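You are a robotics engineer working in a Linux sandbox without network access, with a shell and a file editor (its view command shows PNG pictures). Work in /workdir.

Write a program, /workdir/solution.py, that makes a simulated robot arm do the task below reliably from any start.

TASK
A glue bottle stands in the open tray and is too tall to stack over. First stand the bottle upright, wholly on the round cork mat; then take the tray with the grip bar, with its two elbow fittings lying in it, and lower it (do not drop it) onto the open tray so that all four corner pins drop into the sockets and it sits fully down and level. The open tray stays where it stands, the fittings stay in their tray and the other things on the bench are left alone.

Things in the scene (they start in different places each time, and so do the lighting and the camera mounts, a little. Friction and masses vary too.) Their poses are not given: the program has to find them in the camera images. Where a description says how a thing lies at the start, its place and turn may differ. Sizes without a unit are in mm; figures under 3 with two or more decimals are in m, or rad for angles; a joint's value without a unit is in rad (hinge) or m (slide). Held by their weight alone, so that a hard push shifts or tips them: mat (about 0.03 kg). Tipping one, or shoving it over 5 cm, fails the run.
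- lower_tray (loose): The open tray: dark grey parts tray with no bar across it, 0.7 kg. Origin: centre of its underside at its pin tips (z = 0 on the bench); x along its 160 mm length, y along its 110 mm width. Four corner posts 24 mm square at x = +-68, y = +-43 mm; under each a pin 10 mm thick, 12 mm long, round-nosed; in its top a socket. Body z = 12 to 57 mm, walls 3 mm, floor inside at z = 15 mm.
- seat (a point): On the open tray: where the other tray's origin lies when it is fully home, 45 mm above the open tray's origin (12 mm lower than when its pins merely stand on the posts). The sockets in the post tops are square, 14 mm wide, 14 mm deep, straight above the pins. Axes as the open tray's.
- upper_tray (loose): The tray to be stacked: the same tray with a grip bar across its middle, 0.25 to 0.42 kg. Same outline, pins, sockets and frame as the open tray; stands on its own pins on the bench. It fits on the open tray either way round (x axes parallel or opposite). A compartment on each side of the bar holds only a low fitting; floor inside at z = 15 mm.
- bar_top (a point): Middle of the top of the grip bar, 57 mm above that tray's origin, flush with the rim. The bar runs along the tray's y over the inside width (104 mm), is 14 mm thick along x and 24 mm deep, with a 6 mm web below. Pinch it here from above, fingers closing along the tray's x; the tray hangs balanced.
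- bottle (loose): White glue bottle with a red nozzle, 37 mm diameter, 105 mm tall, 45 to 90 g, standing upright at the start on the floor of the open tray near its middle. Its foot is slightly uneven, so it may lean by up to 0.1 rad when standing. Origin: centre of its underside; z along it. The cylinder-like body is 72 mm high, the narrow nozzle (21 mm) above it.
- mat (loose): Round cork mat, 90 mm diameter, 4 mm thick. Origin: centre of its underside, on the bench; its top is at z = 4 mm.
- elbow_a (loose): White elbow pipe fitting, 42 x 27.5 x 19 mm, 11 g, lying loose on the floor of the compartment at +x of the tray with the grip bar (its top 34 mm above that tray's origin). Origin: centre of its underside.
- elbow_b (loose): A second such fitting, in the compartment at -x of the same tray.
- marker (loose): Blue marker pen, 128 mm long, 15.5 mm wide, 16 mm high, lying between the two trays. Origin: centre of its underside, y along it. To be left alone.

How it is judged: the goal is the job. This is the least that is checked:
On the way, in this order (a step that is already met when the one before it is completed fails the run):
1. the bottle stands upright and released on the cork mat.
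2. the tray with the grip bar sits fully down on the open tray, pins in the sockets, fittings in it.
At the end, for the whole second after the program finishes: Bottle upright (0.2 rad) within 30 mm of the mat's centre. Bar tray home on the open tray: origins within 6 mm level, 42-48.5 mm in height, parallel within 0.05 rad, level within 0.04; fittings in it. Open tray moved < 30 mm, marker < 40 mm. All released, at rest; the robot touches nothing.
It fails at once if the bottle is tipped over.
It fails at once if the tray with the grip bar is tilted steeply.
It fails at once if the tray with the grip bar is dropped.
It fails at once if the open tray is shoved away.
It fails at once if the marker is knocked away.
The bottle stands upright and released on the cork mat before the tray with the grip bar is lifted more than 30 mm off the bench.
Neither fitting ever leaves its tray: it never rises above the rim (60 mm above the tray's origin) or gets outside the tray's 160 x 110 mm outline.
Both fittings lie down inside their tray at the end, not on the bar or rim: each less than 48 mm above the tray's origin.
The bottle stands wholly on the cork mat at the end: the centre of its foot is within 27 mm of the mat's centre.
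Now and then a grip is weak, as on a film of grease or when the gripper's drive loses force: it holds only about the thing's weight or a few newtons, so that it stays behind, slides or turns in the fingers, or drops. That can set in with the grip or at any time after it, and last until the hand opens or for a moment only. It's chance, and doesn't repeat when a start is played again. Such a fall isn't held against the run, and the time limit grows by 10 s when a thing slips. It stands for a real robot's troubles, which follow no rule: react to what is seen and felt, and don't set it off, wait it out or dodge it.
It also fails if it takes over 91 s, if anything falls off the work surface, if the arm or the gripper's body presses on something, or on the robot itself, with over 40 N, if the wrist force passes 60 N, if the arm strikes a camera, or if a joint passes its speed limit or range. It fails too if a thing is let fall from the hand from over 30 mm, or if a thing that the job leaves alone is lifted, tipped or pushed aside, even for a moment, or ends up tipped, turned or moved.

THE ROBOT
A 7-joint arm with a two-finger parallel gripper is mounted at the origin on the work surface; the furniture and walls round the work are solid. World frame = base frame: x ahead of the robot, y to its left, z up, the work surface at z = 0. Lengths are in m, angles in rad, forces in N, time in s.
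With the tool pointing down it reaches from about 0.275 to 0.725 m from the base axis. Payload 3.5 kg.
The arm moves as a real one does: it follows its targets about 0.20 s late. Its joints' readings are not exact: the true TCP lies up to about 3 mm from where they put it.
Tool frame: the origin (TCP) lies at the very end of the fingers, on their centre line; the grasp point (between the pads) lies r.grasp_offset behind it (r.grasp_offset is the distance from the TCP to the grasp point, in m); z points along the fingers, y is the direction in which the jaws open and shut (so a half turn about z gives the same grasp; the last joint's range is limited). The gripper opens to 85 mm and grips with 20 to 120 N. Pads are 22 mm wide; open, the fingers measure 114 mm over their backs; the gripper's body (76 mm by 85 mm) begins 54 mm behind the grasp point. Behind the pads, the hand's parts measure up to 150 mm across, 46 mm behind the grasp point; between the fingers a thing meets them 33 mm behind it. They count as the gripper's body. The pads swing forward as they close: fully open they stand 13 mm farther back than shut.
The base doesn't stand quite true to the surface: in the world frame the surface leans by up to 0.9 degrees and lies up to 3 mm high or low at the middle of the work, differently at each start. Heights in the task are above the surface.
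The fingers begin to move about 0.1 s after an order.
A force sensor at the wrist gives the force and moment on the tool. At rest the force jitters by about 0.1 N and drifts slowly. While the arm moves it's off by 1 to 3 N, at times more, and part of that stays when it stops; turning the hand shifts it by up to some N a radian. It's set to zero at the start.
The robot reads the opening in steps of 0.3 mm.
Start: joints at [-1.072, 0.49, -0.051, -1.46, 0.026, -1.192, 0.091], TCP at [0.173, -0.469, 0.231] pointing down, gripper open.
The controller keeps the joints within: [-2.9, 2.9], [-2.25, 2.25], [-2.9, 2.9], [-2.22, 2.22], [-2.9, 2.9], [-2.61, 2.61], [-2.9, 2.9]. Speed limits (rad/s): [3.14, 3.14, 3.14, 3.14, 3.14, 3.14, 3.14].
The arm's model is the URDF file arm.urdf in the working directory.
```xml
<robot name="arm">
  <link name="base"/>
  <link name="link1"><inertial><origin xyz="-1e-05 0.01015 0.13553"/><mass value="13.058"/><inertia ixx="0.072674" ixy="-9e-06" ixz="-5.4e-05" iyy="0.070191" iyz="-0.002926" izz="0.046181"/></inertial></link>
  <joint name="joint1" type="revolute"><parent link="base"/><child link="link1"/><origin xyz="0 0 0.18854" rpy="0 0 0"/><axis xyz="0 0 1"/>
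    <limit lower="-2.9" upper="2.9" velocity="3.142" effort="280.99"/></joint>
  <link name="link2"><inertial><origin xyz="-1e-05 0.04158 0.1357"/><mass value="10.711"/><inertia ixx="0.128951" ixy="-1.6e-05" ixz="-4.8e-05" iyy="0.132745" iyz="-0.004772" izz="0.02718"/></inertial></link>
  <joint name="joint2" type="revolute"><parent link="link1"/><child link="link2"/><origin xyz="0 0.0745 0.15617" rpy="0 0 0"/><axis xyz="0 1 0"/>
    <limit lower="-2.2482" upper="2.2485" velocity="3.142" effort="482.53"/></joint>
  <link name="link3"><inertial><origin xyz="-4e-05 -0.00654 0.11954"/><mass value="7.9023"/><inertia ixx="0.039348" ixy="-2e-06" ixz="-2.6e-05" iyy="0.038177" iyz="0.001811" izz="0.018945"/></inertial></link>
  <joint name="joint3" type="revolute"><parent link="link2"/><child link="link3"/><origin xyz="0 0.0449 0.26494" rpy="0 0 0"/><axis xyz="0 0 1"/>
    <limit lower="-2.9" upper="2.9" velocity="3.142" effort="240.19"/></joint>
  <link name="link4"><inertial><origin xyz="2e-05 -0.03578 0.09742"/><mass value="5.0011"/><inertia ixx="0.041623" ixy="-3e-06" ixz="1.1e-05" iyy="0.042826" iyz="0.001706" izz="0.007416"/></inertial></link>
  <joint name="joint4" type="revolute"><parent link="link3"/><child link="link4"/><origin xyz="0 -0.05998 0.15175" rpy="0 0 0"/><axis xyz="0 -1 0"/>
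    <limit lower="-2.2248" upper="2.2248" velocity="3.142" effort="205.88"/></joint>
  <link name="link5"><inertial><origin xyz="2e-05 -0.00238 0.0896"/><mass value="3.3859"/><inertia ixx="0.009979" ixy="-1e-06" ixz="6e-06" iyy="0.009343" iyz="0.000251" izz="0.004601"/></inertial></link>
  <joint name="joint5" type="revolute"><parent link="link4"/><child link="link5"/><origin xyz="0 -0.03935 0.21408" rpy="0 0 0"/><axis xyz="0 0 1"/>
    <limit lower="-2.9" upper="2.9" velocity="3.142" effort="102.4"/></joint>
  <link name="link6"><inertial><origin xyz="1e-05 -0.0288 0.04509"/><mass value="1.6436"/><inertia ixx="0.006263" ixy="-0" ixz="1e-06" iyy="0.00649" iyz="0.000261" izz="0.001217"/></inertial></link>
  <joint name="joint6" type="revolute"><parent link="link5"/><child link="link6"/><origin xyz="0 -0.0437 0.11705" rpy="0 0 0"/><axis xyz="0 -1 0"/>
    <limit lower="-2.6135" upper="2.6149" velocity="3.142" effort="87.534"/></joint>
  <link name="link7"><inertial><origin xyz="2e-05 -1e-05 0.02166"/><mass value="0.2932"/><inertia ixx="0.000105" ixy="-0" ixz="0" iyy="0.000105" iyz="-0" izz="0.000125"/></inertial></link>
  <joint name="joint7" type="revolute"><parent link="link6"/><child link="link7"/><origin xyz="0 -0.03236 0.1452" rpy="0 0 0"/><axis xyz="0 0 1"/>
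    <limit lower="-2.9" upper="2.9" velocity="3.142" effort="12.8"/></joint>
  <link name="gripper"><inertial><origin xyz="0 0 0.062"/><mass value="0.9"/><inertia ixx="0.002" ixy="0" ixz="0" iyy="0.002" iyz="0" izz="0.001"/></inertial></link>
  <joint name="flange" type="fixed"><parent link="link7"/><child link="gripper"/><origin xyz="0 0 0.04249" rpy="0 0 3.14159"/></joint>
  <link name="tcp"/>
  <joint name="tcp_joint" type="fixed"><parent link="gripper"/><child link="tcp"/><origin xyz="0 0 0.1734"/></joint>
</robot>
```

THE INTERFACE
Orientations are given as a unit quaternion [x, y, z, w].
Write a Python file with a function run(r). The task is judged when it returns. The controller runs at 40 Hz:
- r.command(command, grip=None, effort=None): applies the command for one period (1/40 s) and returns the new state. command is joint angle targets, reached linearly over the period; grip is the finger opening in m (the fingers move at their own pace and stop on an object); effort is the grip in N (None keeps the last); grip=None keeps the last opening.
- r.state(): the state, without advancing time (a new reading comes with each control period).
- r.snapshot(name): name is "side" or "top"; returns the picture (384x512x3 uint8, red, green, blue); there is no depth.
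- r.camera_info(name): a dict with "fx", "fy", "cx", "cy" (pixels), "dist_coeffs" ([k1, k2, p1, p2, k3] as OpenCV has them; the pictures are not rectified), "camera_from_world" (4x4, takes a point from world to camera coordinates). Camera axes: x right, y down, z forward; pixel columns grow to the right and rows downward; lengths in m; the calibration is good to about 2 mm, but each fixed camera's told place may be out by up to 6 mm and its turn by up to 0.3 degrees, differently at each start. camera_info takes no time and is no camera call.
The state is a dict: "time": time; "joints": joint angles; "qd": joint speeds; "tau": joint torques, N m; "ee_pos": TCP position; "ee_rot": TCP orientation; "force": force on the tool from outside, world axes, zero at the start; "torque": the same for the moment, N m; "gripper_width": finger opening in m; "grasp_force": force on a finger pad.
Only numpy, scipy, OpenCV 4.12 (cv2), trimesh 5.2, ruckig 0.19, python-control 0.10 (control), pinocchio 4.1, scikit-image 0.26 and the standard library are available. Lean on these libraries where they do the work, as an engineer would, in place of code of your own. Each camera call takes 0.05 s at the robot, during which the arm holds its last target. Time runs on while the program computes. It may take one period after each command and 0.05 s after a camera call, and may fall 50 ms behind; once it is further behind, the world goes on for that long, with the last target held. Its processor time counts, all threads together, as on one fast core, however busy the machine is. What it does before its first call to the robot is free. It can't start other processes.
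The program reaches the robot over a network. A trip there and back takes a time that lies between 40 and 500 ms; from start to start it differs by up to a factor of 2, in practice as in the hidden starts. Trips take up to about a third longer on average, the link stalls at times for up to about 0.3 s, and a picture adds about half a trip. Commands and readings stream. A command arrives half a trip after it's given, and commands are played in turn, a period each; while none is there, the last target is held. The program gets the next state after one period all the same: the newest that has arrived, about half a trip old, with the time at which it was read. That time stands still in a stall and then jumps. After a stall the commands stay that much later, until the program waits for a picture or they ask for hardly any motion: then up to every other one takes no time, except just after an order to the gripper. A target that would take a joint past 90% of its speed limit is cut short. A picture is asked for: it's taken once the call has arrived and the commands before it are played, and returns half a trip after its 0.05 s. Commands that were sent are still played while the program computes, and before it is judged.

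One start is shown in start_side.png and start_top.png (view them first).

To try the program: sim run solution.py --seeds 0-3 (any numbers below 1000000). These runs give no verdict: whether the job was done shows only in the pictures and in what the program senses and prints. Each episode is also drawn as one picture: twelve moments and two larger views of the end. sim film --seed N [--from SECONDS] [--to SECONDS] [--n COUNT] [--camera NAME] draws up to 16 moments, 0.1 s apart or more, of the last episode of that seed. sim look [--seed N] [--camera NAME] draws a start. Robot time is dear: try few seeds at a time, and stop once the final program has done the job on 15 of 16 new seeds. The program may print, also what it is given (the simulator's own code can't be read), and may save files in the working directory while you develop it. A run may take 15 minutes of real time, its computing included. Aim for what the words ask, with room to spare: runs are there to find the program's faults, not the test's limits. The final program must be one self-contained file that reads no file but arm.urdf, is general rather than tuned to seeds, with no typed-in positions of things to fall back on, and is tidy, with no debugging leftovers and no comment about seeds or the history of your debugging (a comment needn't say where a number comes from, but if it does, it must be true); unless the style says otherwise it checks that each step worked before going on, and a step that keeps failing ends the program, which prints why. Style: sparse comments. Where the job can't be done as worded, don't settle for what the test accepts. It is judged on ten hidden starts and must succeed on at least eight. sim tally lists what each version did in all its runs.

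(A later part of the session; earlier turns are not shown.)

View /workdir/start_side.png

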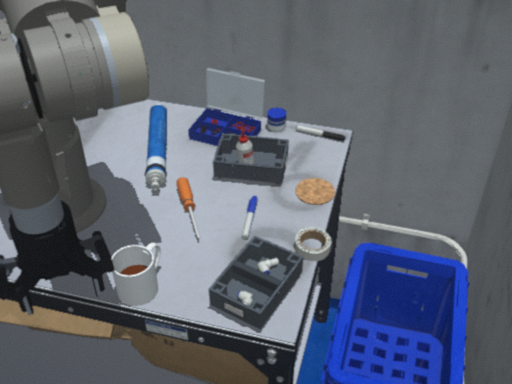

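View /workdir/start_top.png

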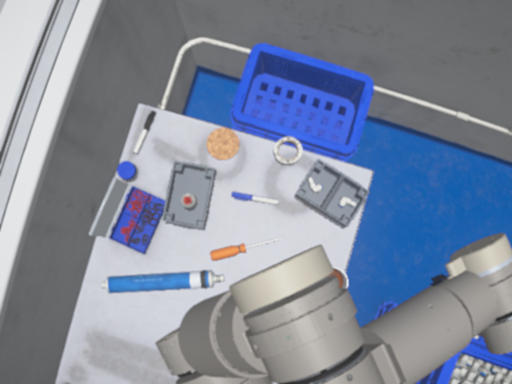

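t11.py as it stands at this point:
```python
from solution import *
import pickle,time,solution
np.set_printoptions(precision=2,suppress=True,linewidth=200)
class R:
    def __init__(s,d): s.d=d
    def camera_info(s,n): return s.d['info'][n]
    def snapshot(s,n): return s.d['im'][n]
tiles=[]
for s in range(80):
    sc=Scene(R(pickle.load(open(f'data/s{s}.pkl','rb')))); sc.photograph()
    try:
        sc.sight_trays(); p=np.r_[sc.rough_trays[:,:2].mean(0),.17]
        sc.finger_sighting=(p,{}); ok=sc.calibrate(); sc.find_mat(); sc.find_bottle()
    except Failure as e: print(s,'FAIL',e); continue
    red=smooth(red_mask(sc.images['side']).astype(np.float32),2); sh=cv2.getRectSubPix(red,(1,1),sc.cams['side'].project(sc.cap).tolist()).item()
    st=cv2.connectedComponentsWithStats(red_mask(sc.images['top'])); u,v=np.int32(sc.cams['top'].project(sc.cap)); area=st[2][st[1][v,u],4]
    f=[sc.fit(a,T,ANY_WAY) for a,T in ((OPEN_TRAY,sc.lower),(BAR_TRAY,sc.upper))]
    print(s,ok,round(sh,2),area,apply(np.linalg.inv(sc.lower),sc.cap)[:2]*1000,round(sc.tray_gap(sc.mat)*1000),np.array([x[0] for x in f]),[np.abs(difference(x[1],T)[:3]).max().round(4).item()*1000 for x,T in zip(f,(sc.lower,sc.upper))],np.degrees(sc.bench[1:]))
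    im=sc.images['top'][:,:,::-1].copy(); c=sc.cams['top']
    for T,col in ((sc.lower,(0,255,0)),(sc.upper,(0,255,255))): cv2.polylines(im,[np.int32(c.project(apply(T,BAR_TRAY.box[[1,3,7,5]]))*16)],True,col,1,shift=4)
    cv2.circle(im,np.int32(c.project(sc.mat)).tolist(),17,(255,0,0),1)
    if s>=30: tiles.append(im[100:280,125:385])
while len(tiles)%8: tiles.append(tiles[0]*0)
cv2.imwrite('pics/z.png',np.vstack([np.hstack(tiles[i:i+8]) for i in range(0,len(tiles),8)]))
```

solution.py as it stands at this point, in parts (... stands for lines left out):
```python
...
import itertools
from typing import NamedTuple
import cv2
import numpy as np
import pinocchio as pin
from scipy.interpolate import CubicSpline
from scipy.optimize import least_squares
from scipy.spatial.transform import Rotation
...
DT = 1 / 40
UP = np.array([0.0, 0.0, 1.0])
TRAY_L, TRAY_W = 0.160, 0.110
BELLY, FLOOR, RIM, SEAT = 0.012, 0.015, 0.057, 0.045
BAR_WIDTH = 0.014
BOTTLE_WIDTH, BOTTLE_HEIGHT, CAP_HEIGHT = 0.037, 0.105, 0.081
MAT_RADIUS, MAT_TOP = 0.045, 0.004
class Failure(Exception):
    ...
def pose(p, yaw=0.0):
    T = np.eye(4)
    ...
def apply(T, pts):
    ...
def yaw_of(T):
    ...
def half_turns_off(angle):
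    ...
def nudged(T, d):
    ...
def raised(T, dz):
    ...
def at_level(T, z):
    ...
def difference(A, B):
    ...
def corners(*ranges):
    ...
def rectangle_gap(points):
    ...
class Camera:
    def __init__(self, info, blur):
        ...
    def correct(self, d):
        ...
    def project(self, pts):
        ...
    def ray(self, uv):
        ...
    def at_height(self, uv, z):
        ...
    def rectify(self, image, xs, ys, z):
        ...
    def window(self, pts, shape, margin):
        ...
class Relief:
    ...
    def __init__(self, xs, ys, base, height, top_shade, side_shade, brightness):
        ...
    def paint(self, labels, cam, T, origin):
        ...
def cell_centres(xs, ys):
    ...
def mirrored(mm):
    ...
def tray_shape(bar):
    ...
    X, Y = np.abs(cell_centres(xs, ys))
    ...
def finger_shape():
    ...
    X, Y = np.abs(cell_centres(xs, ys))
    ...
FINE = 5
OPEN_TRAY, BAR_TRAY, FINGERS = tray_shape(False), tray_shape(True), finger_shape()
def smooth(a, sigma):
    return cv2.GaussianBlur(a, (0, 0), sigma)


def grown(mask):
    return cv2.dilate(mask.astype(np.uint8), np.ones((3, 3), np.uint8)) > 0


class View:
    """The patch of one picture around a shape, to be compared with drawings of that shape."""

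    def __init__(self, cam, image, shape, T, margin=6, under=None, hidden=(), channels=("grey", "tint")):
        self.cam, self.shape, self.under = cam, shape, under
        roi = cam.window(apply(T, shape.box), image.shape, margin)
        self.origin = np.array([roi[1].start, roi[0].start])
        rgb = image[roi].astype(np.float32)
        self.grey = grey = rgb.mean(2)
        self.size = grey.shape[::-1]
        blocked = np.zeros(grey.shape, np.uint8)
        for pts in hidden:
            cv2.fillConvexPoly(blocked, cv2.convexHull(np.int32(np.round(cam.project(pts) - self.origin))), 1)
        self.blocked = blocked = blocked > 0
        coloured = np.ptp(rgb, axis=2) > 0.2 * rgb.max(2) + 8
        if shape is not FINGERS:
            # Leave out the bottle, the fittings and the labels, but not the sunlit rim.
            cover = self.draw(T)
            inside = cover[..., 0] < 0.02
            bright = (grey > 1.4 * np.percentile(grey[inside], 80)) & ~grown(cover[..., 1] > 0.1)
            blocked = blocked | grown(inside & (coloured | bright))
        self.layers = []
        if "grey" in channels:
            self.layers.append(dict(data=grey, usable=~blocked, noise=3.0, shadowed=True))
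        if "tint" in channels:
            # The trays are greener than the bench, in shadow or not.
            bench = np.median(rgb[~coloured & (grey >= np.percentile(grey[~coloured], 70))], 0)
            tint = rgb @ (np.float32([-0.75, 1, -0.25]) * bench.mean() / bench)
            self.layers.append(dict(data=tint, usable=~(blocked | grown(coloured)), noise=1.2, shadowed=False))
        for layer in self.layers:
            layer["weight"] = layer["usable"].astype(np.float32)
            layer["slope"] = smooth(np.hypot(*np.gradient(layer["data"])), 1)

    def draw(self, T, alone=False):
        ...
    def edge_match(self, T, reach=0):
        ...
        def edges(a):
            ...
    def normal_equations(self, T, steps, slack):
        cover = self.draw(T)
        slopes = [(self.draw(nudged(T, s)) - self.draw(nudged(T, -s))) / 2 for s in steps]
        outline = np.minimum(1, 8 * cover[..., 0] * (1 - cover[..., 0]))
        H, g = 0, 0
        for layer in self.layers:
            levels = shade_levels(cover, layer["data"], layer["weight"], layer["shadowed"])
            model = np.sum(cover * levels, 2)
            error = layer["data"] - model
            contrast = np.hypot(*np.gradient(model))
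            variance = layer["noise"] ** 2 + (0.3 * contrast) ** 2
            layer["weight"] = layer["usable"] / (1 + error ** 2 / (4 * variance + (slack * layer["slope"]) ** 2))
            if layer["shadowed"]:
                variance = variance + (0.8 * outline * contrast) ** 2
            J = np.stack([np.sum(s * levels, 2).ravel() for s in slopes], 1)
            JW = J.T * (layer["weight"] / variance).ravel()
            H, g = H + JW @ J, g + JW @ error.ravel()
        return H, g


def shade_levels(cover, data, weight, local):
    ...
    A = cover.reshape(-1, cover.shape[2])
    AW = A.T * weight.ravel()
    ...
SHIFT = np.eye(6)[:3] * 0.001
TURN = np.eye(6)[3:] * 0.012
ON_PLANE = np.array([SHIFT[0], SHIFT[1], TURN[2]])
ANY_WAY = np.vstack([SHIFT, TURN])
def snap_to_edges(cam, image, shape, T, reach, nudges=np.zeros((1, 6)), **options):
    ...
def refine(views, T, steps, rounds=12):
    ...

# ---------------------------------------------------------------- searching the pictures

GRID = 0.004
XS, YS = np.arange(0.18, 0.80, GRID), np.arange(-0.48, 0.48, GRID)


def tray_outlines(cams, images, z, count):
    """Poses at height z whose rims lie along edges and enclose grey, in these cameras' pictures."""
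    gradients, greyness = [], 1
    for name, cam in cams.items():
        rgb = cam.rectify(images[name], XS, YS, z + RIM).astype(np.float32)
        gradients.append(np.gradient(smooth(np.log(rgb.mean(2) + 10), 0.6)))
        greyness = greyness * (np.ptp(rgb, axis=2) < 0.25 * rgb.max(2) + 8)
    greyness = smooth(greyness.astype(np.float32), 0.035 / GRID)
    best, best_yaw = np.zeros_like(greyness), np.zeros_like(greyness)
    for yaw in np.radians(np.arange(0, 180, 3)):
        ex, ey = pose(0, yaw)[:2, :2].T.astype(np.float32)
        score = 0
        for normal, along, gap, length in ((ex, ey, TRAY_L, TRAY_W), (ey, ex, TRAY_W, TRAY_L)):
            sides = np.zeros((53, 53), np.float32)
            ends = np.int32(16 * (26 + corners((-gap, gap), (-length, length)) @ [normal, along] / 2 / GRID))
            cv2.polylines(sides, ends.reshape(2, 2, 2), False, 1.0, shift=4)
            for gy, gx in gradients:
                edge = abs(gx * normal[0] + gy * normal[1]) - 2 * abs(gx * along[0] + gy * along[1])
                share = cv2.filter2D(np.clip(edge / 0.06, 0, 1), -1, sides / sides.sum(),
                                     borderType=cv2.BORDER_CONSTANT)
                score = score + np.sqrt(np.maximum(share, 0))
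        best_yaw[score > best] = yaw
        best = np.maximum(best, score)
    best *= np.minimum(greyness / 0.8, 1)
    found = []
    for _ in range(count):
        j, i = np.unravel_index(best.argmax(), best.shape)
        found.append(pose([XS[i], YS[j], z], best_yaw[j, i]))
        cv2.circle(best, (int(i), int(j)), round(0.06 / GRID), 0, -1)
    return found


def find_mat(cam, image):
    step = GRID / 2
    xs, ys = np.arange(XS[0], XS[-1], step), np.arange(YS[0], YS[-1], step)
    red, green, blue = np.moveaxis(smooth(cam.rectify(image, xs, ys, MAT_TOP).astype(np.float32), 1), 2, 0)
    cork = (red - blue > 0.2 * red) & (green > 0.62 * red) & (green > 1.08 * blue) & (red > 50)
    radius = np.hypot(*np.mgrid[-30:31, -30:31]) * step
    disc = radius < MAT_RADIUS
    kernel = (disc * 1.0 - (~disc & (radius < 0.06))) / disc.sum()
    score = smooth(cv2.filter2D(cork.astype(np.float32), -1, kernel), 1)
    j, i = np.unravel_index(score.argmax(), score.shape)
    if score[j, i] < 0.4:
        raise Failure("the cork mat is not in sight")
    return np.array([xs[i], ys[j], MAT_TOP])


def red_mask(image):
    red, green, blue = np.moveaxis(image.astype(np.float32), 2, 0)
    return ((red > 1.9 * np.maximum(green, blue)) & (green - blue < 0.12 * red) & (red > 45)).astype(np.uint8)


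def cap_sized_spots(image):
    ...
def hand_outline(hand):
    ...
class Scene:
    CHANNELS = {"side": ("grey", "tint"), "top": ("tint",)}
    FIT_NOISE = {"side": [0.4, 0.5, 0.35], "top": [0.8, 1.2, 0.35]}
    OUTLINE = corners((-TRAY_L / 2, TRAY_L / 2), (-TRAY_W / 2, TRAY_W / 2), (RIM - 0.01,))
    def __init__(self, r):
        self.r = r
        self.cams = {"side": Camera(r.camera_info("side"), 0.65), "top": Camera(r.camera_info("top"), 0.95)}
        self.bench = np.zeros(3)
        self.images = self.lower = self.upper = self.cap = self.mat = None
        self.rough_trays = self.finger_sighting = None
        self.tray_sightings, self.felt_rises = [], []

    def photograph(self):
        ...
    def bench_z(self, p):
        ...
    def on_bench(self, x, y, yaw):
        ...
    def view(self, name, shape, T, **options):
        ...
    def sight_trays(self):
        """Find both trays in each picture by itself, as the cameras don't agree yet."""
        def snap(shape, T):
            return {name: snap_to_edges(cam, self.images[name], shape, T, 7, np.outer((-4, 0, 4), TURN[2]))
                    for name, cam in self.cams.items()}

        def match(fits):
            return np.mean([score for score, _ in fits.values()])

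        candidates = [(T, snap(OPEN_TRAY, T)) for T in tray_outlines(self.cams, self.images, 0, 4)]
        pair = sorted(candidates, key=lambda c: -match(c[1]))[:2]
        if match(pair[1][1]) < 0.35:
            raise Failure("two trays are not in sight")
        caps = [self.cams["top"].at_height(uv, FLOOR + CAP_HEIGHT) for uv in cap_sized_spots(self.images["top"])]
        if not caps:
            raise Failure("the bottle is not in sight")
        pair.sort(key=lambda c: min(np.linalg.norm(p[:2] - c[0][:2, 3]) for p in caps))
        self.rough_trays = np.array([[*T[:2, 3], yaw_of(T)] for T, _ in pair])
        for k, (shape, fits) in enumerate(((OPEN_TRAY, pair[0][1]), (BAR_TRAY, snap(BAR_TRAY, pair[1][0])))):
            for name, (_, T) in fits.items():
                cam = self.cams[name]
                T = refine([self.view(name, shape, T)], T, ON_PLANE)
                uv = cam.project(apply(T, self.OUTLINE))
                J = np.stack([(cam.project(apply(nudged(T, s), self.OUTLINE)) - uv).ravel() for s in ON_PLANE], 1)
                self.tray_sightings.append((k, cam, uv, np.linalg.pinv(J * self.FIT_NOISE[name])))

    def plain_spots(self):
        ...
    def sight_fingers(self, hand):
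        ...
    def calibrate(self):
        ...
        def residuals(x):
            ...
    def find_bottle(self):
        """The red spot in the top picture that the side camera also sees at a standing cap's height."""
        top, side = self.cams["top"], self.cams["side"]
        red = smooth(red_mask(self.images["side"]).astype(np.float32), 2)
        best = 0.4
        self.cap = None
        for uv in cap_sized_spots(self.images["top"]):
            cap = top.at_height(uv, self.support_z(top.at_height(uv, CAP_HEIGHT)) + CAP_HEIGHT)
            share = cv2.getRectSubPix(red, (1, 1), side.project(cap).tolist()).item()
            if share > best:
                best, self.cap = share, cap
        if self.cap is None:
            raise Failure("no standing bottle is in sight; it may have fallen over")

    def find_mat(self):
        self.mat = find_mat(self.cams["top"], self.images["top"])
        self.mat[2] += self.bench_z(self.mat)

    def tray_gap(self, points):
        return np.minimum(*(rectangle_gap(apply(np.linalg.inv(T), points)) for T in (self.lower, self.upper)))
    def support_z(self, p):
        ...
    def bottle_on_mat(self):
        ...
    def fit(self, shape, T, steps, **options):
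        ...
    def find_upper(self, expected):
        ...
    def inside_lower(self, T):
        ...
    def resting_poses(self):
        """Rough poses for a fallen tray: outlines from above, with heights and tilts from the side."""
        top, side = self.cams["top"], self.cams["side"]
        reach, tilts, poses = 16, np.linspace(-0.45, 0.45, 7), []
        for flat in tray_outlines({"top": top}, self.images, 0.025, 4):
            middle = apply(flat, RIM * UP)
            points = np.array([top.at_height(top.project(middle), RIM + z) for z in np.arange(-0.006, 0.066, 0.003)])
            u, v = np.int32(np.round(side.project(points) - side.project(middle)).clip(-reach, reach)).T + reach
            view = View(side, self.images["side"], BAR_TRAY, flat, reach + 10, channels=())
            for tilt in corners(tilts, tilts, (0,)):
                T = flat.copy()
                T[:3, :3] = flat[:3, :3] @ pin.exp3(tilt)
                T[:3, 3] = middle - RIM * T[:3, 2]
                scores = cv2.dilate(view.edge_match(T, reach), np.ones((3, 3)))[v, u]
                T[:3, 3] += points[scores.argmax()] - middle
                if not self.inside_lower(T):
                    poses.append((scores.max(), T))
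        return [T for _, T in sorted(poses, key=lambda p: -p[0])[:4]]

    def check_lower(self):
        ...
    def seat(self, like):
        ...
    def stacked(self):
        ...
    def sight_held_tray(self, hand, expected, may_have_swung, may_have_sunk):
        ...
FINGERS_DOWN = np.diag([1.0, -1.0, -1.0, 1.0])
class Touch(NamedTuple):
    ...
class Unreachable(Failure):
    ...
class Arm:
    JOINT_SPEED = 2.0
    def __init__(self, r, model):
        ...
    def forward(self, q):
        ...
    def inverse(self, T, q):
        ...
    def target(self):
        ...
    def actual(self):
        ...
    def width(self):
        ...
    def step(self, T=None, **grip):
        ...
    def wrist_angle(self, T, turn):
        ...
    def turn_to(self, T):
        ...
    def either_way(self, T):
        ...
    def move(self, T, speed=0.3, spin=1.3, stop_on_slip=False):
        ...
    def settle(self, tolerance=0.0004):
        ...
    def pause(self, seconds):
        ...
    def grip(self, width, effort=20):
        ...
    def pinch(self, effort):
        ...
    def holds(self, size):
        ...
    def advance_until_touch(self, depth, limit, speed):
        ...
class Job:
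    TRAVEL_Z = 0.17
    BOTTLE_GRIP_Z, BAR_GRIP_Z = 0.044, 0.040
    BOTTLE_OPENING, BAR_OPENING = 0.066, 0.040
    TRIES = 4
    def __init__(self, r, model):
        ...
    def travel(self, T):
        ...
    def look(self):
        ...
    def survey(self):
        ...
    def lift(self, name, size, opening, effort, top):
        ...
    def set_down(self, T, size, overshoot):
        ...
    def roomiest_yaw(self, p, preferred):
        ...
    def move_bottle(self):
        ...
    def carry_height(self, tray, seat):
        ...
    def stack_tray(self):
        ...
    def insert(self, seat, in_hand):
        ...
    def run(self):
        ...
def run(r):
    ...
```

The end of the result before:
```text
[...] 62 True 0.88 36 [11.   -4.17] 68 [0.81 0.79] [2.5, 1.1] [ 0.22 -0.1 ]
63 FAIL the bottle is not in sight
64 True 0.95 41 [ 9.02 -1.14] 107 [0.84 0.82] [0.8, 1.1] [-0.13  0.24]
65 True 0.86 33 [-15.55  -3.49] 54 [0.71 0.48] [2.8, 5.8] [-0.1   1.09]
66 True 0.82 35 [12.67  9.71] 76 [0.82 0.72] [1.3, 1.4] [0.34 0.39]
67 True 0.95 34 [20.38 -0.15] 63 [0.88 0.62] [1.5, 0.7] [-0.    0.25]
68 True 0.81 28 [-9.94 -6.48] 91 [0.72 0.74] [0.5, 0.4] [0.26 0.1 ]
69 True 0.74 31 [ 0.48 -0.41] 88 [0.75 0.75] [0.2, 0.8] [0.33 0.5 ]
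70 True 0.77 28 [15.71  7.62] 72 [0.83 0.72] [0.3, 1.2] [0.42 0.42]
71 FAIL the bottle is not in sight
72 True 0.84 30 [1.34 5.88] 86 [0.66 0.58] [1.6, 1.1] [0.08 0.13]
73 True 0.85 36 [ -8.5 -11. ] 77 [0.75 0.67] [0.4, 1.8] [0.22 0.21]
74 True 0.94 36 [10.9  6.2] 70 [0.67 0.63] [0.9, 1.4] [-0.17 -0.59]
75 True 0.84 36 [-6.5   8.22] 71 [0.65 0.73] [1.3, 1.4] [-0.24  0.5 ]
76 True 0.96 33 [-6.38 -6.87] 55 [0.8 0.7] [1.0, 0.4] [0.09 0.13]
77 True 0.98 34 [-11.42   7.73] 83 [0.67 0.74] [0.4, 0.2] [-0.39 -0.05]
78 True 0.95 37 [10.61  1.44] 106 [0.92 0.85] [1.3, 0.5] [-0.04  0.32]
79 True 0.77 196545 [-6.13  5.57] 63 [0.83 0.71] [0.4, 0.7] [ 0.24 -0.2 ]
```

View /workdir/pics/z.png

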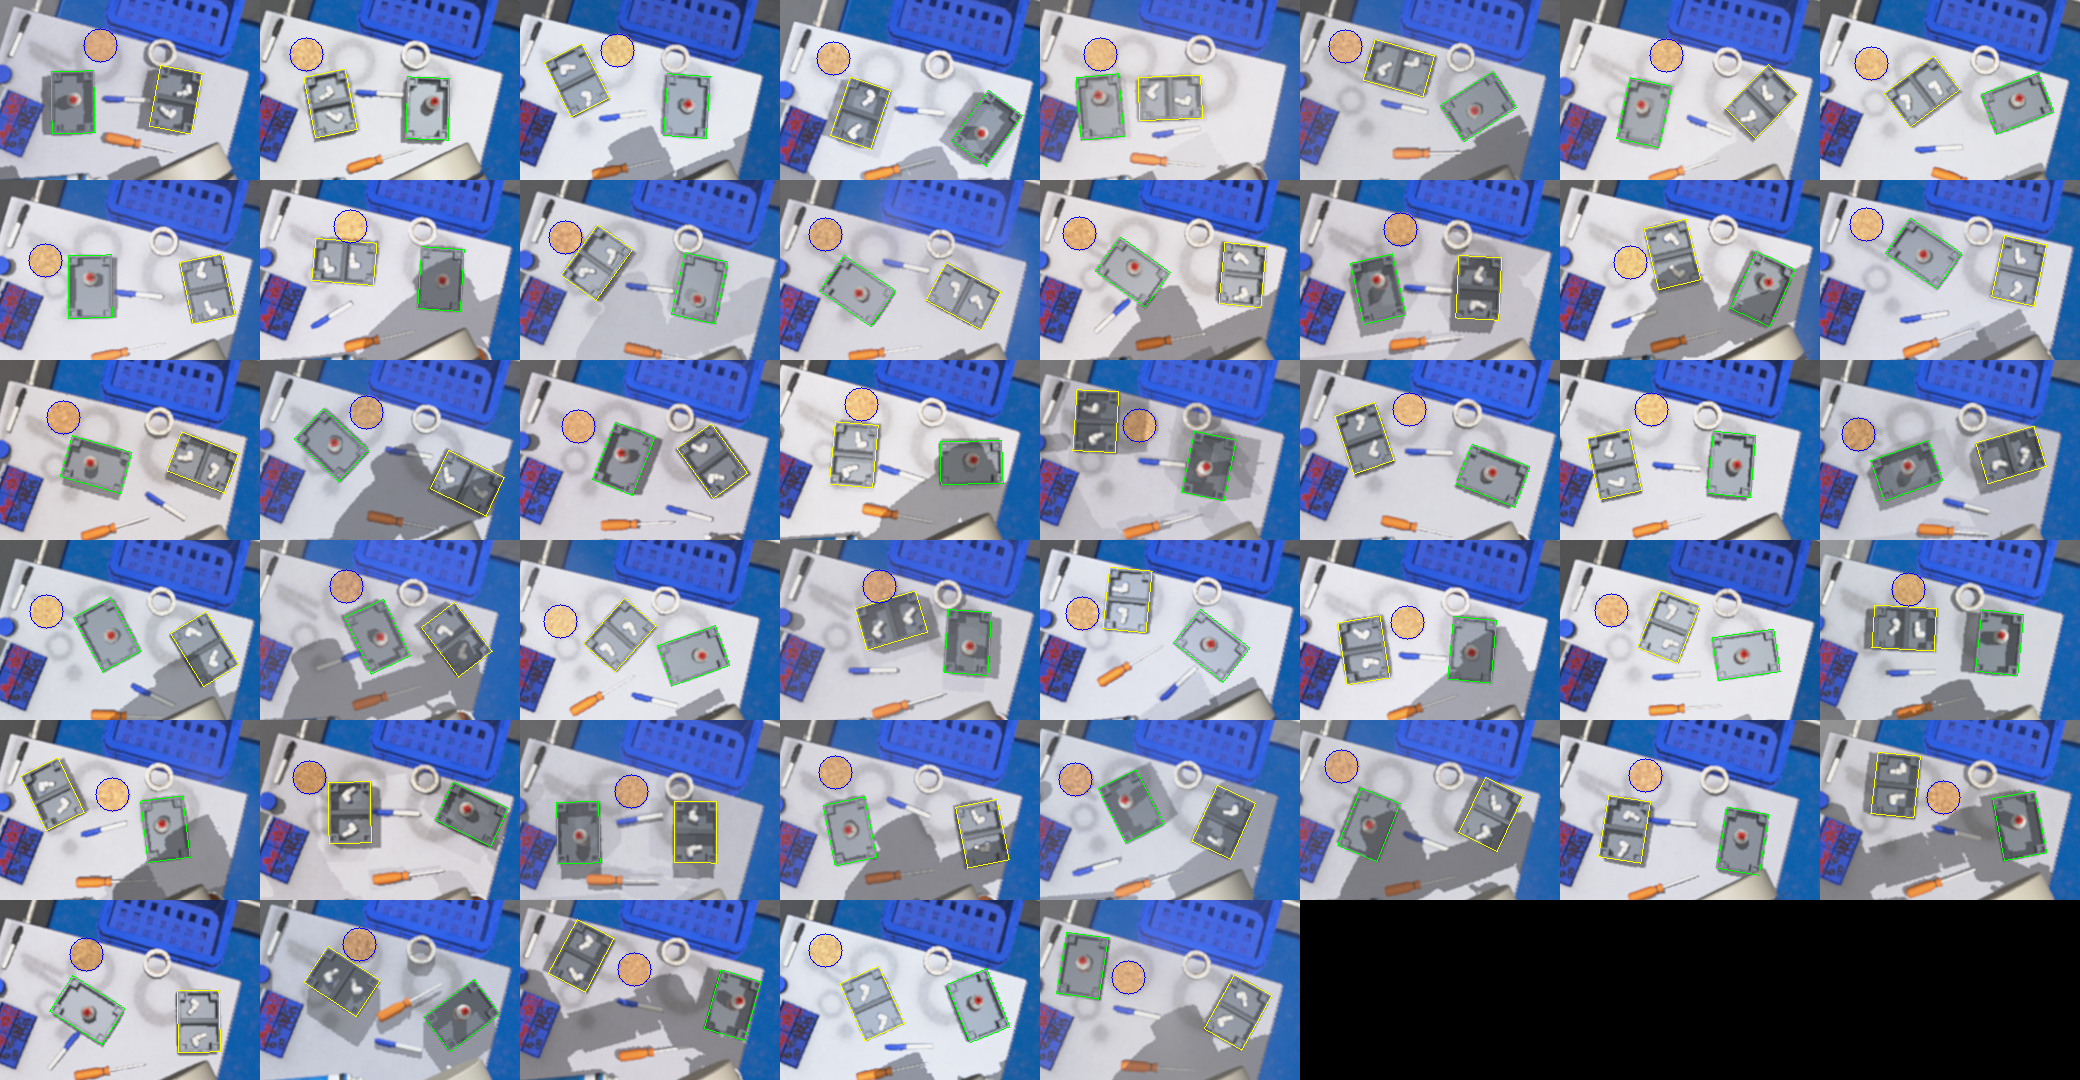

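```bash
cd /workdir; python3 - <<'E'
import cv2,numpy as np,pickle
from solution import *
t=[]
for s in (42,45,54,63,71,65):
    d=pickle.load(open(f'data/s{s}.pkl','rb'))
    a=cv2.resize(d['im']['top'][100:280,125:385,::-1],None,fx=2.5,fy=2.5,interpolation=cv2.INTER_CUBIC); b=cv2.resize(d['im']['side'][100:340,170:360,::-1],(356,450),interpolation=cv2.INTER_CUBIC)
    t.append(np.hstack([a,b]))
    st=cv2.connectedComponentsWithStats(red_mask(d['im']['top'])); print(s,[(int(a[4]),c.round().tolist()) for a,c in zip(st[2][1:],st[3][1:]) if a[4]>5])
cv2.imwrite('pics/z.png',np.vstack([np.hstack(t[i:i+2]) for i in (0,2,4)]))
d=pickle.load(open(f'data/s45.pkl','rb')); cams={'side':Camera(d['info']['side'],.65),'top':Camera(d['info']['top'],.95)}
for T in tray_outlines(cams,d['im'],0,6): print(T[:2,3],yaw_of(T),[snap_to_edges(c,d['im'][n],OPEN_TRAY,T,7,np.outer((-4,0,4),TURN[2]))[0] for n,c in cams.items()])
E
```

View /workdir/pics/z.png

```text
42 [(19, [307.0, 206.0]), (10, [128.0, 219.0]), (17, [121.0, 244.0])]
45 [(35, [219.0, 190.0]), (36, [131.0, 221.0]), (46, [125.0, 246.0])]
54 [(16, [331.0, 211.0]), (20, [131.0, 215.0]), (37, [126.0, 240.0])]
63 [(20, [139.0, 216.0]), (24, [317.0, 216.0]), (23, [131.0, 241.0])]
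71 [(9, [132.0, 208.0]), (7, [128.0, 231.0]), (11, [125.0, 233.0])]
65 [(33, [306.0, 195.0]), (40, [130.0, 217.0]), (47, [123.0, 241.0])]
[ 0.416 -0.18 ] 0.7853981852531433 [np.float32(0.7939114), np.float32(0.78396636)]
[ 0.36  -0.236] 0.7853981852531433 [np.float32(0.32669824), np.float32(0.30417195)]
[0.468 0.012] 0.0 [np.float32(0.24173848), np.float32(0.323235)]
[0.408 0.008] 0.10471975803375244 [np.float32(0.12614779), np.float32(0.20724897)]
[0.584 0.244] 2.879793167114258 [np.float32(0.15040782), np.float32(0.18828017)]
[0.588 0.16 ] 1.308996915817261 [np.float32(0.17526187), np.float32(0.21649155)]
```

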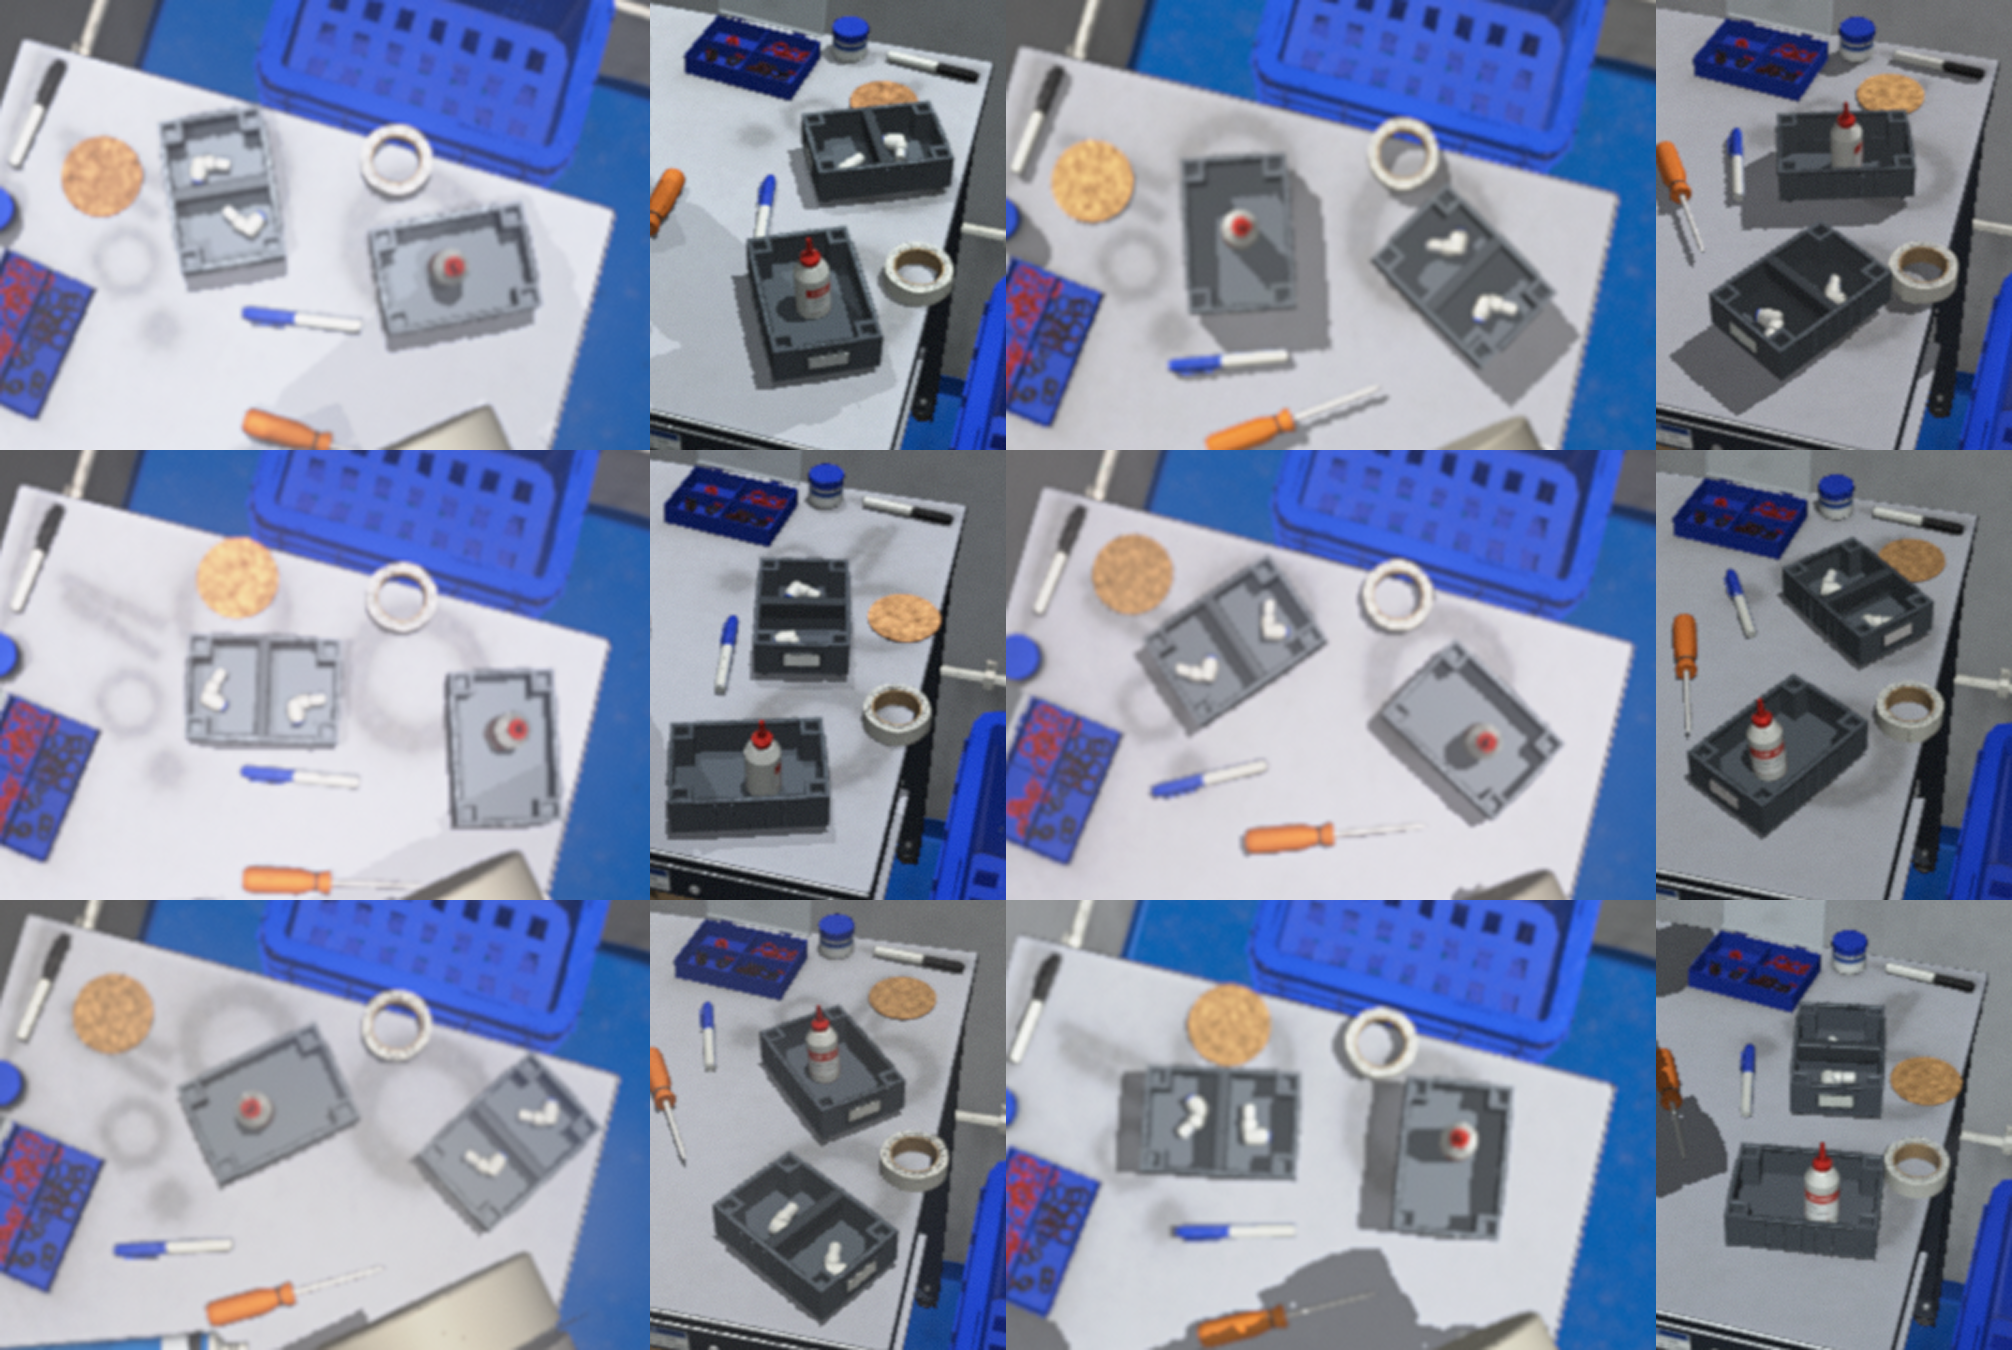

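```bash
cd /workdir; python3 - <<'E'
s=open('part_vision.py').read()
def rep(a,b):
    global s
    assert s.count(a)==1,a
    s=s.replace(a,b)
a=s.index("def tray_outlines"); b=s.index("def find_mat")
s=s[:a]+'''def outline_match(gradient, yaw):
    """For each grid cell, how much of a tray's outline, centred there, lies along edges."""
    gy, gx = gradient
    ex, ey = pose(0, yaw)[:2, :2].T.astype(np.float32)
    score = 0
    for normal, along, gap, length in ((ex, ey, TRAY_L, TRAY_W), (ey, ex, TRAY_W, TRAY_L)):
        sides = np.zeros((53, 53), np.float32)
        ends = np.int32(16 * (26.5 + corners((-gap, gap), (-length, length)) @ [normal, along] / 2 / GRID) - 8)
        cv2.polylines(sides, ends.reshape(2, 2, 2), False, 1.0, shift=4)
        edge = abs(gx * normal[0] + gy * normal[1]) - 2 * abs(gx * along[0] + gy * along[1])
        share = cv2.filter2D(np.clip(edge, 0, 1), -1, sides / sides.sum(), borderType=cv2.BORDER_CONSTANT)
        score = score + np.sqrt(np.maximum(share, 0))
    return score


def tray_outlines(cams, images, z, count):
    """Level poses at height z whose rims lie along edges and enclose grey, in these cameras' pictures."""
    gradients, greyness = [], 1
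    for name, cam in cams.items():
        rgb = cam.rectify(images[name], XS, YS, z + RIM).astype(np.float32)
        cue = smooth(tint(rgb), 0.8) / 1.2 if name == "top" else smooth(np.log(rgb.mean(2) + 10), 0.6) / 0.06
        gradients.append(np.gradient(cue))
        greyness = greyness * ~coloured(rgb)
    greyness = smooth(greyness.astype(np.float32), 0.035 / GRID)
    best, best_yaw = np.zeros_like(greyness), np.zeros_like(greyness)
    for yaw in np.radians(np.arange(0, 180, 3)):
        first, *others = [outline_match(gradient, yaw) for gradient in gradients]
        score = first + sum(cv2.dilate(other, np.ones((7, 5))) for other in others)
        best_yaw[score > best] = yaw
        best = np.maximum(best, score)
    best *= np.minimum(greyness / 0.8, 1)
    found = []
    for _ in range(count):
        j, i = np.unravel_index(best.argmax(), best.shape)
        found.append(pose([XS[i], YS[j], z], best_yaw[j, i]))
        cv2.circle(best, (int(i), int(j)), round(0.03 / GRID), 0, -1)
    return found


'''+s[b:]
s=s[:s.index("def red_mask")]+'''def redness(image):
    red, green, blue = np.moveaxis(image.astype(np.float32), 2, 0)
    return np.maximum(red - np.maximum(green, blue) - 3 * np.maximum(green - blue, 0), 0) / (red + 20)


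def red_spots(image):
    """The centres of the clearly red spots."""
    red = redness(image)
    blurred = smooth(red, 2)
    spots = []
    for v, u in np.argwhere((blurred == cv2.dilate(blurred, np.ones((11, 11)))) & (blurred > 0.12)):
        patch = cv2.getRectSubPix(red, (13, 13), (float(u), float(v)))
        m = cv2.moments(np.clip(patch / blurred[v, u] - 0.4, 0, 0.4))
        spots.append(np.array([u - 6 + m["m10"] / m["m00"], v - 6 + m["m01"] / m["m00"]]))
    return spots
'''
rep('''class View:''','''def coloured(rgb):
    return np.ptp(rgb, axis=2) > 0.2 * rgb.max(2) + 8


def tint(rgb):
    """Greenness compared with the bench: it sets the trays apart from their shadows."""
    plain = rgb[~coloured(rgb)]
    bench = np.median(plain[plain.sum(1) >= np.percentile(plain.sum(1), 70)], 0)
    return rgb @ (np.float32([-0.75, 1, -0.25]) * bench.mean() / bench)


class View:''')
rep('''        coloured = np.ptp(rgb, axis=2) > 0.2 * rgb.max(2) + 8
''','')
rep("(inside & (coloured | bright))","(inside & (coloured(rgb) | bright))")
a=s.index("            # The trays are greener"); b=s.index("        for layer in self.layers:\n            layer[\"weight\"] = layer[\"usable\"].astype")
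s=s[:a]+'''            usable = ~(blocked | grown(coloured(rgb)))
            self.layers.append(dict(data=tint(rgb), usable=usable, noise=1.2, shadowed=False))
'''+s[b:]
open('part_vision.py','w').write(s)
s=open('part_task.py').read()
rep('''self.cams = {"side": Camera(r.camera_info("side"), 0.65), "top": Camera(r.camera_info("top"), 0.95)}''','''self.cams = {"top": Camera(r.camera_info("top"), blur=0.95), "side": Camera(r.camera_info("side"), blur=0.65)}''')
a=s.index("        candidates = [(T, snap"); b=s.index("        self.rough_trays = np")
s=s[:a]+'''        candidates = [(T, snap(OPEN_TRAY, T)) for T in tray_outlines(self.cams, self.images, 0, 7)]
        apart = [(a, b) for a, b in itertools.combinations(candidates, 2)
                 if np.linalg.norm(a[0][:3, 3] - b[0][:3, 3]) > TRAY_W]
        pair = max(apart, key=lambda pair: sum(match(fits) for _, fits in pair), default=None)
        if pair is None or min(match(fits) for _, fits in pair) < 0.33:
            raise Failure("two trays are not in sight")
        caps = [self.cams["top"].at_height(uv, FLOOR + CAP_HEIGHT) for uv in red_spots(self.images["top"])]
        if not caps:
            raise Failure("the bottle is not in sight")
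        pair = sorted(pair, key=lambda c: min(np.linalg.norm(p[:2] - c[0][:2, 3]) for p in caps))
'''+s[b:]
rep('''red = smooth(red_mask(self.images["side"]).astype(np.float32), 2)
        best = 0.4
        self.cap = None
        for uv in cap_sized_spots(''','''red = smooth(redness(self.images["side"]), 2)
        best, self.cap = 0.22, None
        for uv in red_spots(''')
rep('''            share = cv2.getRectSubPix(red, (1, 1), side.project(cap).tolist()).item()
            if share > best:
                best, self.cap = share, cap''','''            seen = cv2.getRectSubPix(red, (1, 1), side.project(cap).tolist()).item()
            if seen > best:
                best, self.cap = seen, cap''')
rep('''tray_outlines({"top": top}, self.images, 0.025, 4)''','''tray_outlines({"top": top}, self.images, 0.025, 6)''')
open('part_task.py','w').write(s)
s=open('t11.py').read()
a=s.index("    red=smooth"); b=s.index("    f=[sc.fit")
s=s[:a]+'''    sh,area=[cv2.getRectSubPix(smooth(redness(sc.images[n]),2),(1,1),sc.cams[n].project(sc.cap).tolist()).item() for n in ('side','top')]; area=round(area,2)
    rank=[int(np.argmin([np.linalg.norm(T[:2,3]-X[:2,3]) for T in tray_outlines(sc.cams,sc.images,0,7)])) for X in (sc.lower,sc.upper)]; area=(area,rank)
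'''+s[b:]
open('t11.py','w').write(s)
E
cat part_vision.py part_task.py > solution.py; python3 t11.py | sed 's/0000000[0-9]*//g;s/9999999[0-9]*//g'
```

```text
0 True 0.45 (0.39, [1, 0]) [  7.2  -15.22] 68 [0.67 0.79] [1.4, 0.8] [-0.01  0.28]
1 True 0.54 (0.38, [1, 0]) [-1.32 -9.66] 41 [0.82 0.8 ] [0.8, 1.0] [-0.04  0.16]
2 True 0.47 (0.38, [0, 1]) [10.77  1.93] 71 [0.65 0.72] [0.7, 1.0] [0.29 0.13]
3 True 0.42 (0.4, [0, 1]) [15.43  4.23] 73 [0.72 0.73] [0.9, 2.6] [ 0.32 -0.05]
4 True 0.44 (0.4, [0, 1]) [ 2.61 -2.68] 72 [0.91 0.85] [1.0, 0.8] [0.03 0.32]
5 True 0.55 (0.39, [1, 0]) [-3.21 -1.15] 62 [0.85 0.74] [2.0, 1.1] [0.15 0.95]
6 True 0.51 (0.39, [1, 0]) [6.81 1.69] 67 [0.86 0.8 ] [0.2, 0.6] [-0.22  0.14]
7 True 0.52 (0.41, [0, 1]) [-12.18   0.37] 65 [0.86 0.73] [0.7, 1.0] [0.28 0.38]
8 True 0.49 (0.4, [1, 0]) [0.58 2.54] 37 [0.8  0.82] [0.7, 0.9] [0.11 0.18]
9 True 0.49 (0.38, [0, 1]) [-6.58 -4.28] 71 [0.73 0.76] [0.8, 0.7] [-0.2   0.13]
10 True 0.41 (0.37, [0, 1]) [-18.45  -5.33] 64 [0.75 0.76] [0.1, 0.7] [-0.21  0.38]
11 True 0.39 (0.38, [1, 0]) [5.31 5.97] 73 [0.77 0.72] [0.6, 0.7] [0.1  0.09]
12 True 0.49 (0.39, [0, 1]) [14.47  0.24] 82 [0.87 0.79] [0.8, 0.5] [0.29 0.12]
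13 True 0.43 (0.36, [1, 0]) [-2.82  1.98] 61 [0.85 0.83] [0.3, 1.3] [-0.15  0.15]
14 True 0.5 (0.4, [1, 0]) [ -1.17 -13.45] 84 [0.6 0.7] [1.9, 1.3] [-0.33  0.06]
15 True 0.44 (0.38, [1, 0]) [-21.85 -11.48] 66 [0.74 0.78] [0.4, 1.5] [-0.06  0.38]
16 True 0.53 (0.4, [0, 1]) [-18.16  -7.75] 50 [0.87 0.8 ] [0.5, 0.4] [ 0.08 -0.14]
17 True 0.5 (0.35, [0, 1]) [  6.53 -10.82] 88 [0.77 0.8 ] [0.5, 0.9] [0.05 0.37]
18 True 0.53 (0.38, [1, 0]) [ 1.03 -1.98] 67 [0.76 0.83] [0.9, 0.9] [0.31 0.38]
19 True 0.54 (0.4, [1, 0]) [-16.31  10.85] 70 [0.84 0.75] [1.3, 0.3] [0.33 0.53]
20 False 0.52 (0.35, [0, 1]) [2.21 8.49] 56 [0.41 0.48] [3.4, 1.6] [ 0.41 -0.67]
21 True 0.45 (0.38, [1, 0]) [-0.35 -6.56] 73 [0.69 0.7 ] [1.3, 0.5] [-0.18 -0.15]
22 True 0.46 (0.41, [0, 1]) [23.89 -1.23] 66 [0.79 0.72] [1.1, 0.9] [-0.3   0.34]
23 True 0.41 (0.36, [1, 0]) [-3.83 -7.09] 103 [0.77 0.64] [0.4, 0.3] [ 0.2  -0.13]
24 True 0.54 (0.42, [1, 0]) [-9.66  2.93] 43 [0.73 0.8 ] [3.0, 0.3] [0.4 0.8]
25 True 0.44 (0.39, [0, 1]) [-16.5   -1.08] 66 [0.8  0.65] [0.9, 1.1] [-0.22 -0.35]
26 True 0.46 (0.4, [0, 1]) [16.75 -1.39] 64 [0.83 0.73] [0.8, 0.6] [0.02 0.01]
27 True 0.55 (0.38, [1, 0]) [-9.95  7.61] 82 [0.7  0.78] [1.0, 0.4] [0.01 0.34]
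28 True 0.43 (0.43, [1, 0]) [ 3.12 -3.16] 83 [0.71 0.75] [0.5, 1.2] [0.29 0.09]
29 True 0.45 (0.38, [0, 1]) [-3.13 -1.37] 73 [0.9 0.8] [0.5, 0.7] [-0.12 -0.09]
30 True 0.48 (0.4, [1, 0]) [ 2.35 -4.59] 78 [0.61 0.68] [0.3, 0.2] [ 0.29 -0.09]
31 True 0.54 (0.38, [0, 1]) [ 14.62 -12.21] 70 [0.66 0.66] [0.5, 0.3] [0.34 0.15]
32 True 0.48 (0.42, [1, 0]) [-1.6  -1.33] 78 [0.8  0.83] [0.3, 0.2] [0.16 0.22]
33 True 0.5 (0.42, [0, 1]) [23.49 -8.17] 77 [0.79 0.71] [0.5, 0.7] [-0.17 -0.02]
34 True 0.43 (0.34, [1, 0]) [26.9  -3.23] 61 [0.65 0.68] [0.6, 0.8] [-0.29  0.14]
35 True 0.53 (0.37, [0, 1]) [19.    3.77] 79 [0.89 0.78] [0.8, 0.7] [0.02 0.14]
36 True 0.41 (0.36, [1, 0]) [-15.44  -7.91] 85 [0.81 0.85] [0.5, 1.0] [-0.26  0.16]
37 True 0.5 (0.39, [1, 0]) [-2.24 -9.82] 90 [0.85 0.81] [0.7, 1.3] [ 0.06 -0.31]
38 True 0.41 (0.39, [0, 1]) [18.93 -1.95] 70 [0.75 0.84] [1.2, 0.4] [0.27 0.13]
39 True 0.38 (0.37, [1, 0]) [6.84 0.19] 47 [0.79 0.74] [0.9, 0.4] [0.19 0.29]
40 True 0.52 (0.39, [0, 1]) [31.42 -3.17] 59 [0.77 0.83] [0.5, 1.1] [-0.23  0.05]
41 True 0.46 (0.39, [0, 1]) [-9.92  3.71] 87 [0.83 0.82] [0.9, 2.1] [-0.09 -0.11]
42 True 0.53 (0.36, [1, 0]) [5.04 0.81] 73 [0.73 0.8 ] [0.3, 0.6] [0.25 0.19]
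43 True 0.52 (0.39, [0, 1]) [  0.39 -12.64] 102 [0.87 0.78] [0.8, 1.1] [-0.07 -0.01]
44 True 0.42 (0.39, [0, 1]) [20.39 -4.11] 76 [0.73 0.72] [1.1, 0.6] [ 0.26 -0.23]
45 True 0.49 (0.36, [1, 0]) [ 1.14 -5.97] 102 [0.74 0.68] [0.4, 0.7] [ 0.01 -0.12]
46 True 0.53 (0.4, [0, 1]) [-15.5    1.88] 55 [0.78 0.8 ] [0.7, 0.4] [ 0.16 -0.08]
47 True 0.52 (0.41, [0, 1]) [-6.24  4.87] 96 [0.89 0.83] [0.6, 0.7] [-0.07  0.  ]
48 True 0.49 (0.37, [0, 1]) [13.07  2.53] 64 [0.75 0.84] [0.7, 1.2] [ 0. -0.]
49 True 0.46 (0.4, [0, 1]) [-8.28 -8.63] 74 [0.83 0.72] [0.5, 0.8] [0.11 0.52]
50 True 0.4 (0.4, [1, 0]) [-8.53 -8.17] 93 [0.62 0.62] [0.5, 0.9] [-0.24  0.07]
51 True 0.52 (0.35, [1, 0]) [ 1.22 -2.93] 59 [0.76 0.75] [1.4, 1.3] [ 0.14 -0.05]
52 True 0.51 (0.39, [1, 0]) [ 6.71 -9.12] 58 [0.81 0.69] [1.0, 1.0] [-0.17 -0.06]
53 True 0.55 (0.4, [0, 1]) [ 7.55 -3.15] 81 [0.82 0.83] [0.7, 0.9] [-0.18 -0.02]
54 True 0.56 (0.36, [0, 1]) [16.27 -8.11] 72 [0.83 0.79] [1.2, 0.3] [-0.13  0.16]
55 True 0.5 (0.4, [0, 1]) [3.8  8.59] 83 [0.77 0.72] [0.4, 0.8] [-0.02  0.04]
56 True 0.47 (0.38, [0, 1]) [-8.3  -7.44] 84 [0.81 0.73] [0.6, 0.7] [ 0.13 -0.25]
57 True 0.52 (0.38, [0, 1]) [-13.12  -7.4 ] 81 [0.84 0.82] [0.8, 1.0] [0.01 0.25]
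58 True 0.52 (0.37, [0, 1]) [-6.32 -4.49] 79 [0.69 0.72] [0.4, 2.2] [-0.3  0.2]
59 True 0.54 (0.4, [0, 1]) [-14.19   7.78] 92 [0.88 0.83] [0.7, 1.3] [-0.05 -0.14]
60 True 0.51 (0.41, [0, 1]) [11.57  1.22] 46 [0.82 0.81] [0.8, 0.8] [0.09 0.18]
61 True 0.53 (0.42, [0, 1]) [4.16 2.58] 66 [0.87 0.75] [1.6, 0.7] [0.12 0.33]
62 True 0.5 (0.37, [1, 0]) [10.69 -4.22] 68 [0.81 0.79] [2.5, 1.2] [ 0.22 -0.09]
63 True 0.54 (0.37, [1, 0]) [-16.02   4.46] 77 [0.81 0.74] [0.6, 0.7] [-0.06  0.05]
64 True 0.54 (0.41, [0, 1]) [ 9.24 -1.22] 107 [0.84 0.82] [0.8, 1.2] [-0.09  0.23]
65 True 0.53 (0.36, [1, 0]) [-16.48   0.67] 54 [0.73 0.68] [0.2, 0.9] [-0.17 -0.26]
66 True 0.46 (0.39, [0, 1]) [12.6   9.91] 76 [0.82 0.72] [1.3, 1.2] [0.36 0.39]
67 True 0.53 (0.37, [0, 1]) [19.91 -0.82] 64 [0.89 0.63] [1.0, 0.5] [-0.04  0.28]
68 True 0.44 (0.37, [1, 0]) [-10.36  -6.52] 91 [0.72 0.74] [0.5, 0.5] [0.24 0.08]
69 True 0.45 (0.39, [0, 1]) [ 0.71 -0.44] 88 [0.75 0.75] [0.1, 0.8] [0.34 0.5 ]
70 True 0.44 (0.39, [0, 1]) [16.22  7.25] 73 [0.83 0.73] [0.4, 0.6] [0.4  0.45]
71 True 0.45 (0.31, [0, 1]) [18.15  2.75] 117 [0.86 0.83] [0.8, 0.2] [ 0.16 -0.22]
72 True 0.49 (0.36, [1, 0]) [1.45 5.6 ] 86 [0.66 0.58] [1.4, 1.1] [0.09 0.12]
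73 True 0.49 (0.41, [0, 1]) [ -8.79 -10.96] 77 [0.76 0.67] [0.4, 0.5] [0.28 0.26]
74 True 0.52 (0.38, [1, 0]) [10.97  5.87] 71 [0.67 0.63] [0.9, 1.2] [-0.26 -0.56]
75 True 0.48 (0.4, [1, 0]) [-6.22  8.03] 71 [0.65 0.73] [1.2, 1.4] [-0.22  0.5 ]
76 True 0.55 (0.39, [0, 1]) [-6.34 -6.8 ] 55 [0.8 0.7] [1.2, 0.3] [0.09 0.09]
77 True 0.54 (0.38, [1, 0]) [-11.71   7.92] 83 [0.67 0.73] [0.4, 0.1] [-0.39 -0.05]
78 True 0.55 (0.42, [1, 0]) [10.81  1.42] 106 [0.92 0.85] [1.3, 0.3] [-0.03  0.33]
79 True 0.45 (0.37, [0, 1]) [-6.91  5.08] 63 [0.83 0.72] [0.4, 0.6] [ 0.23 -0.19]
```

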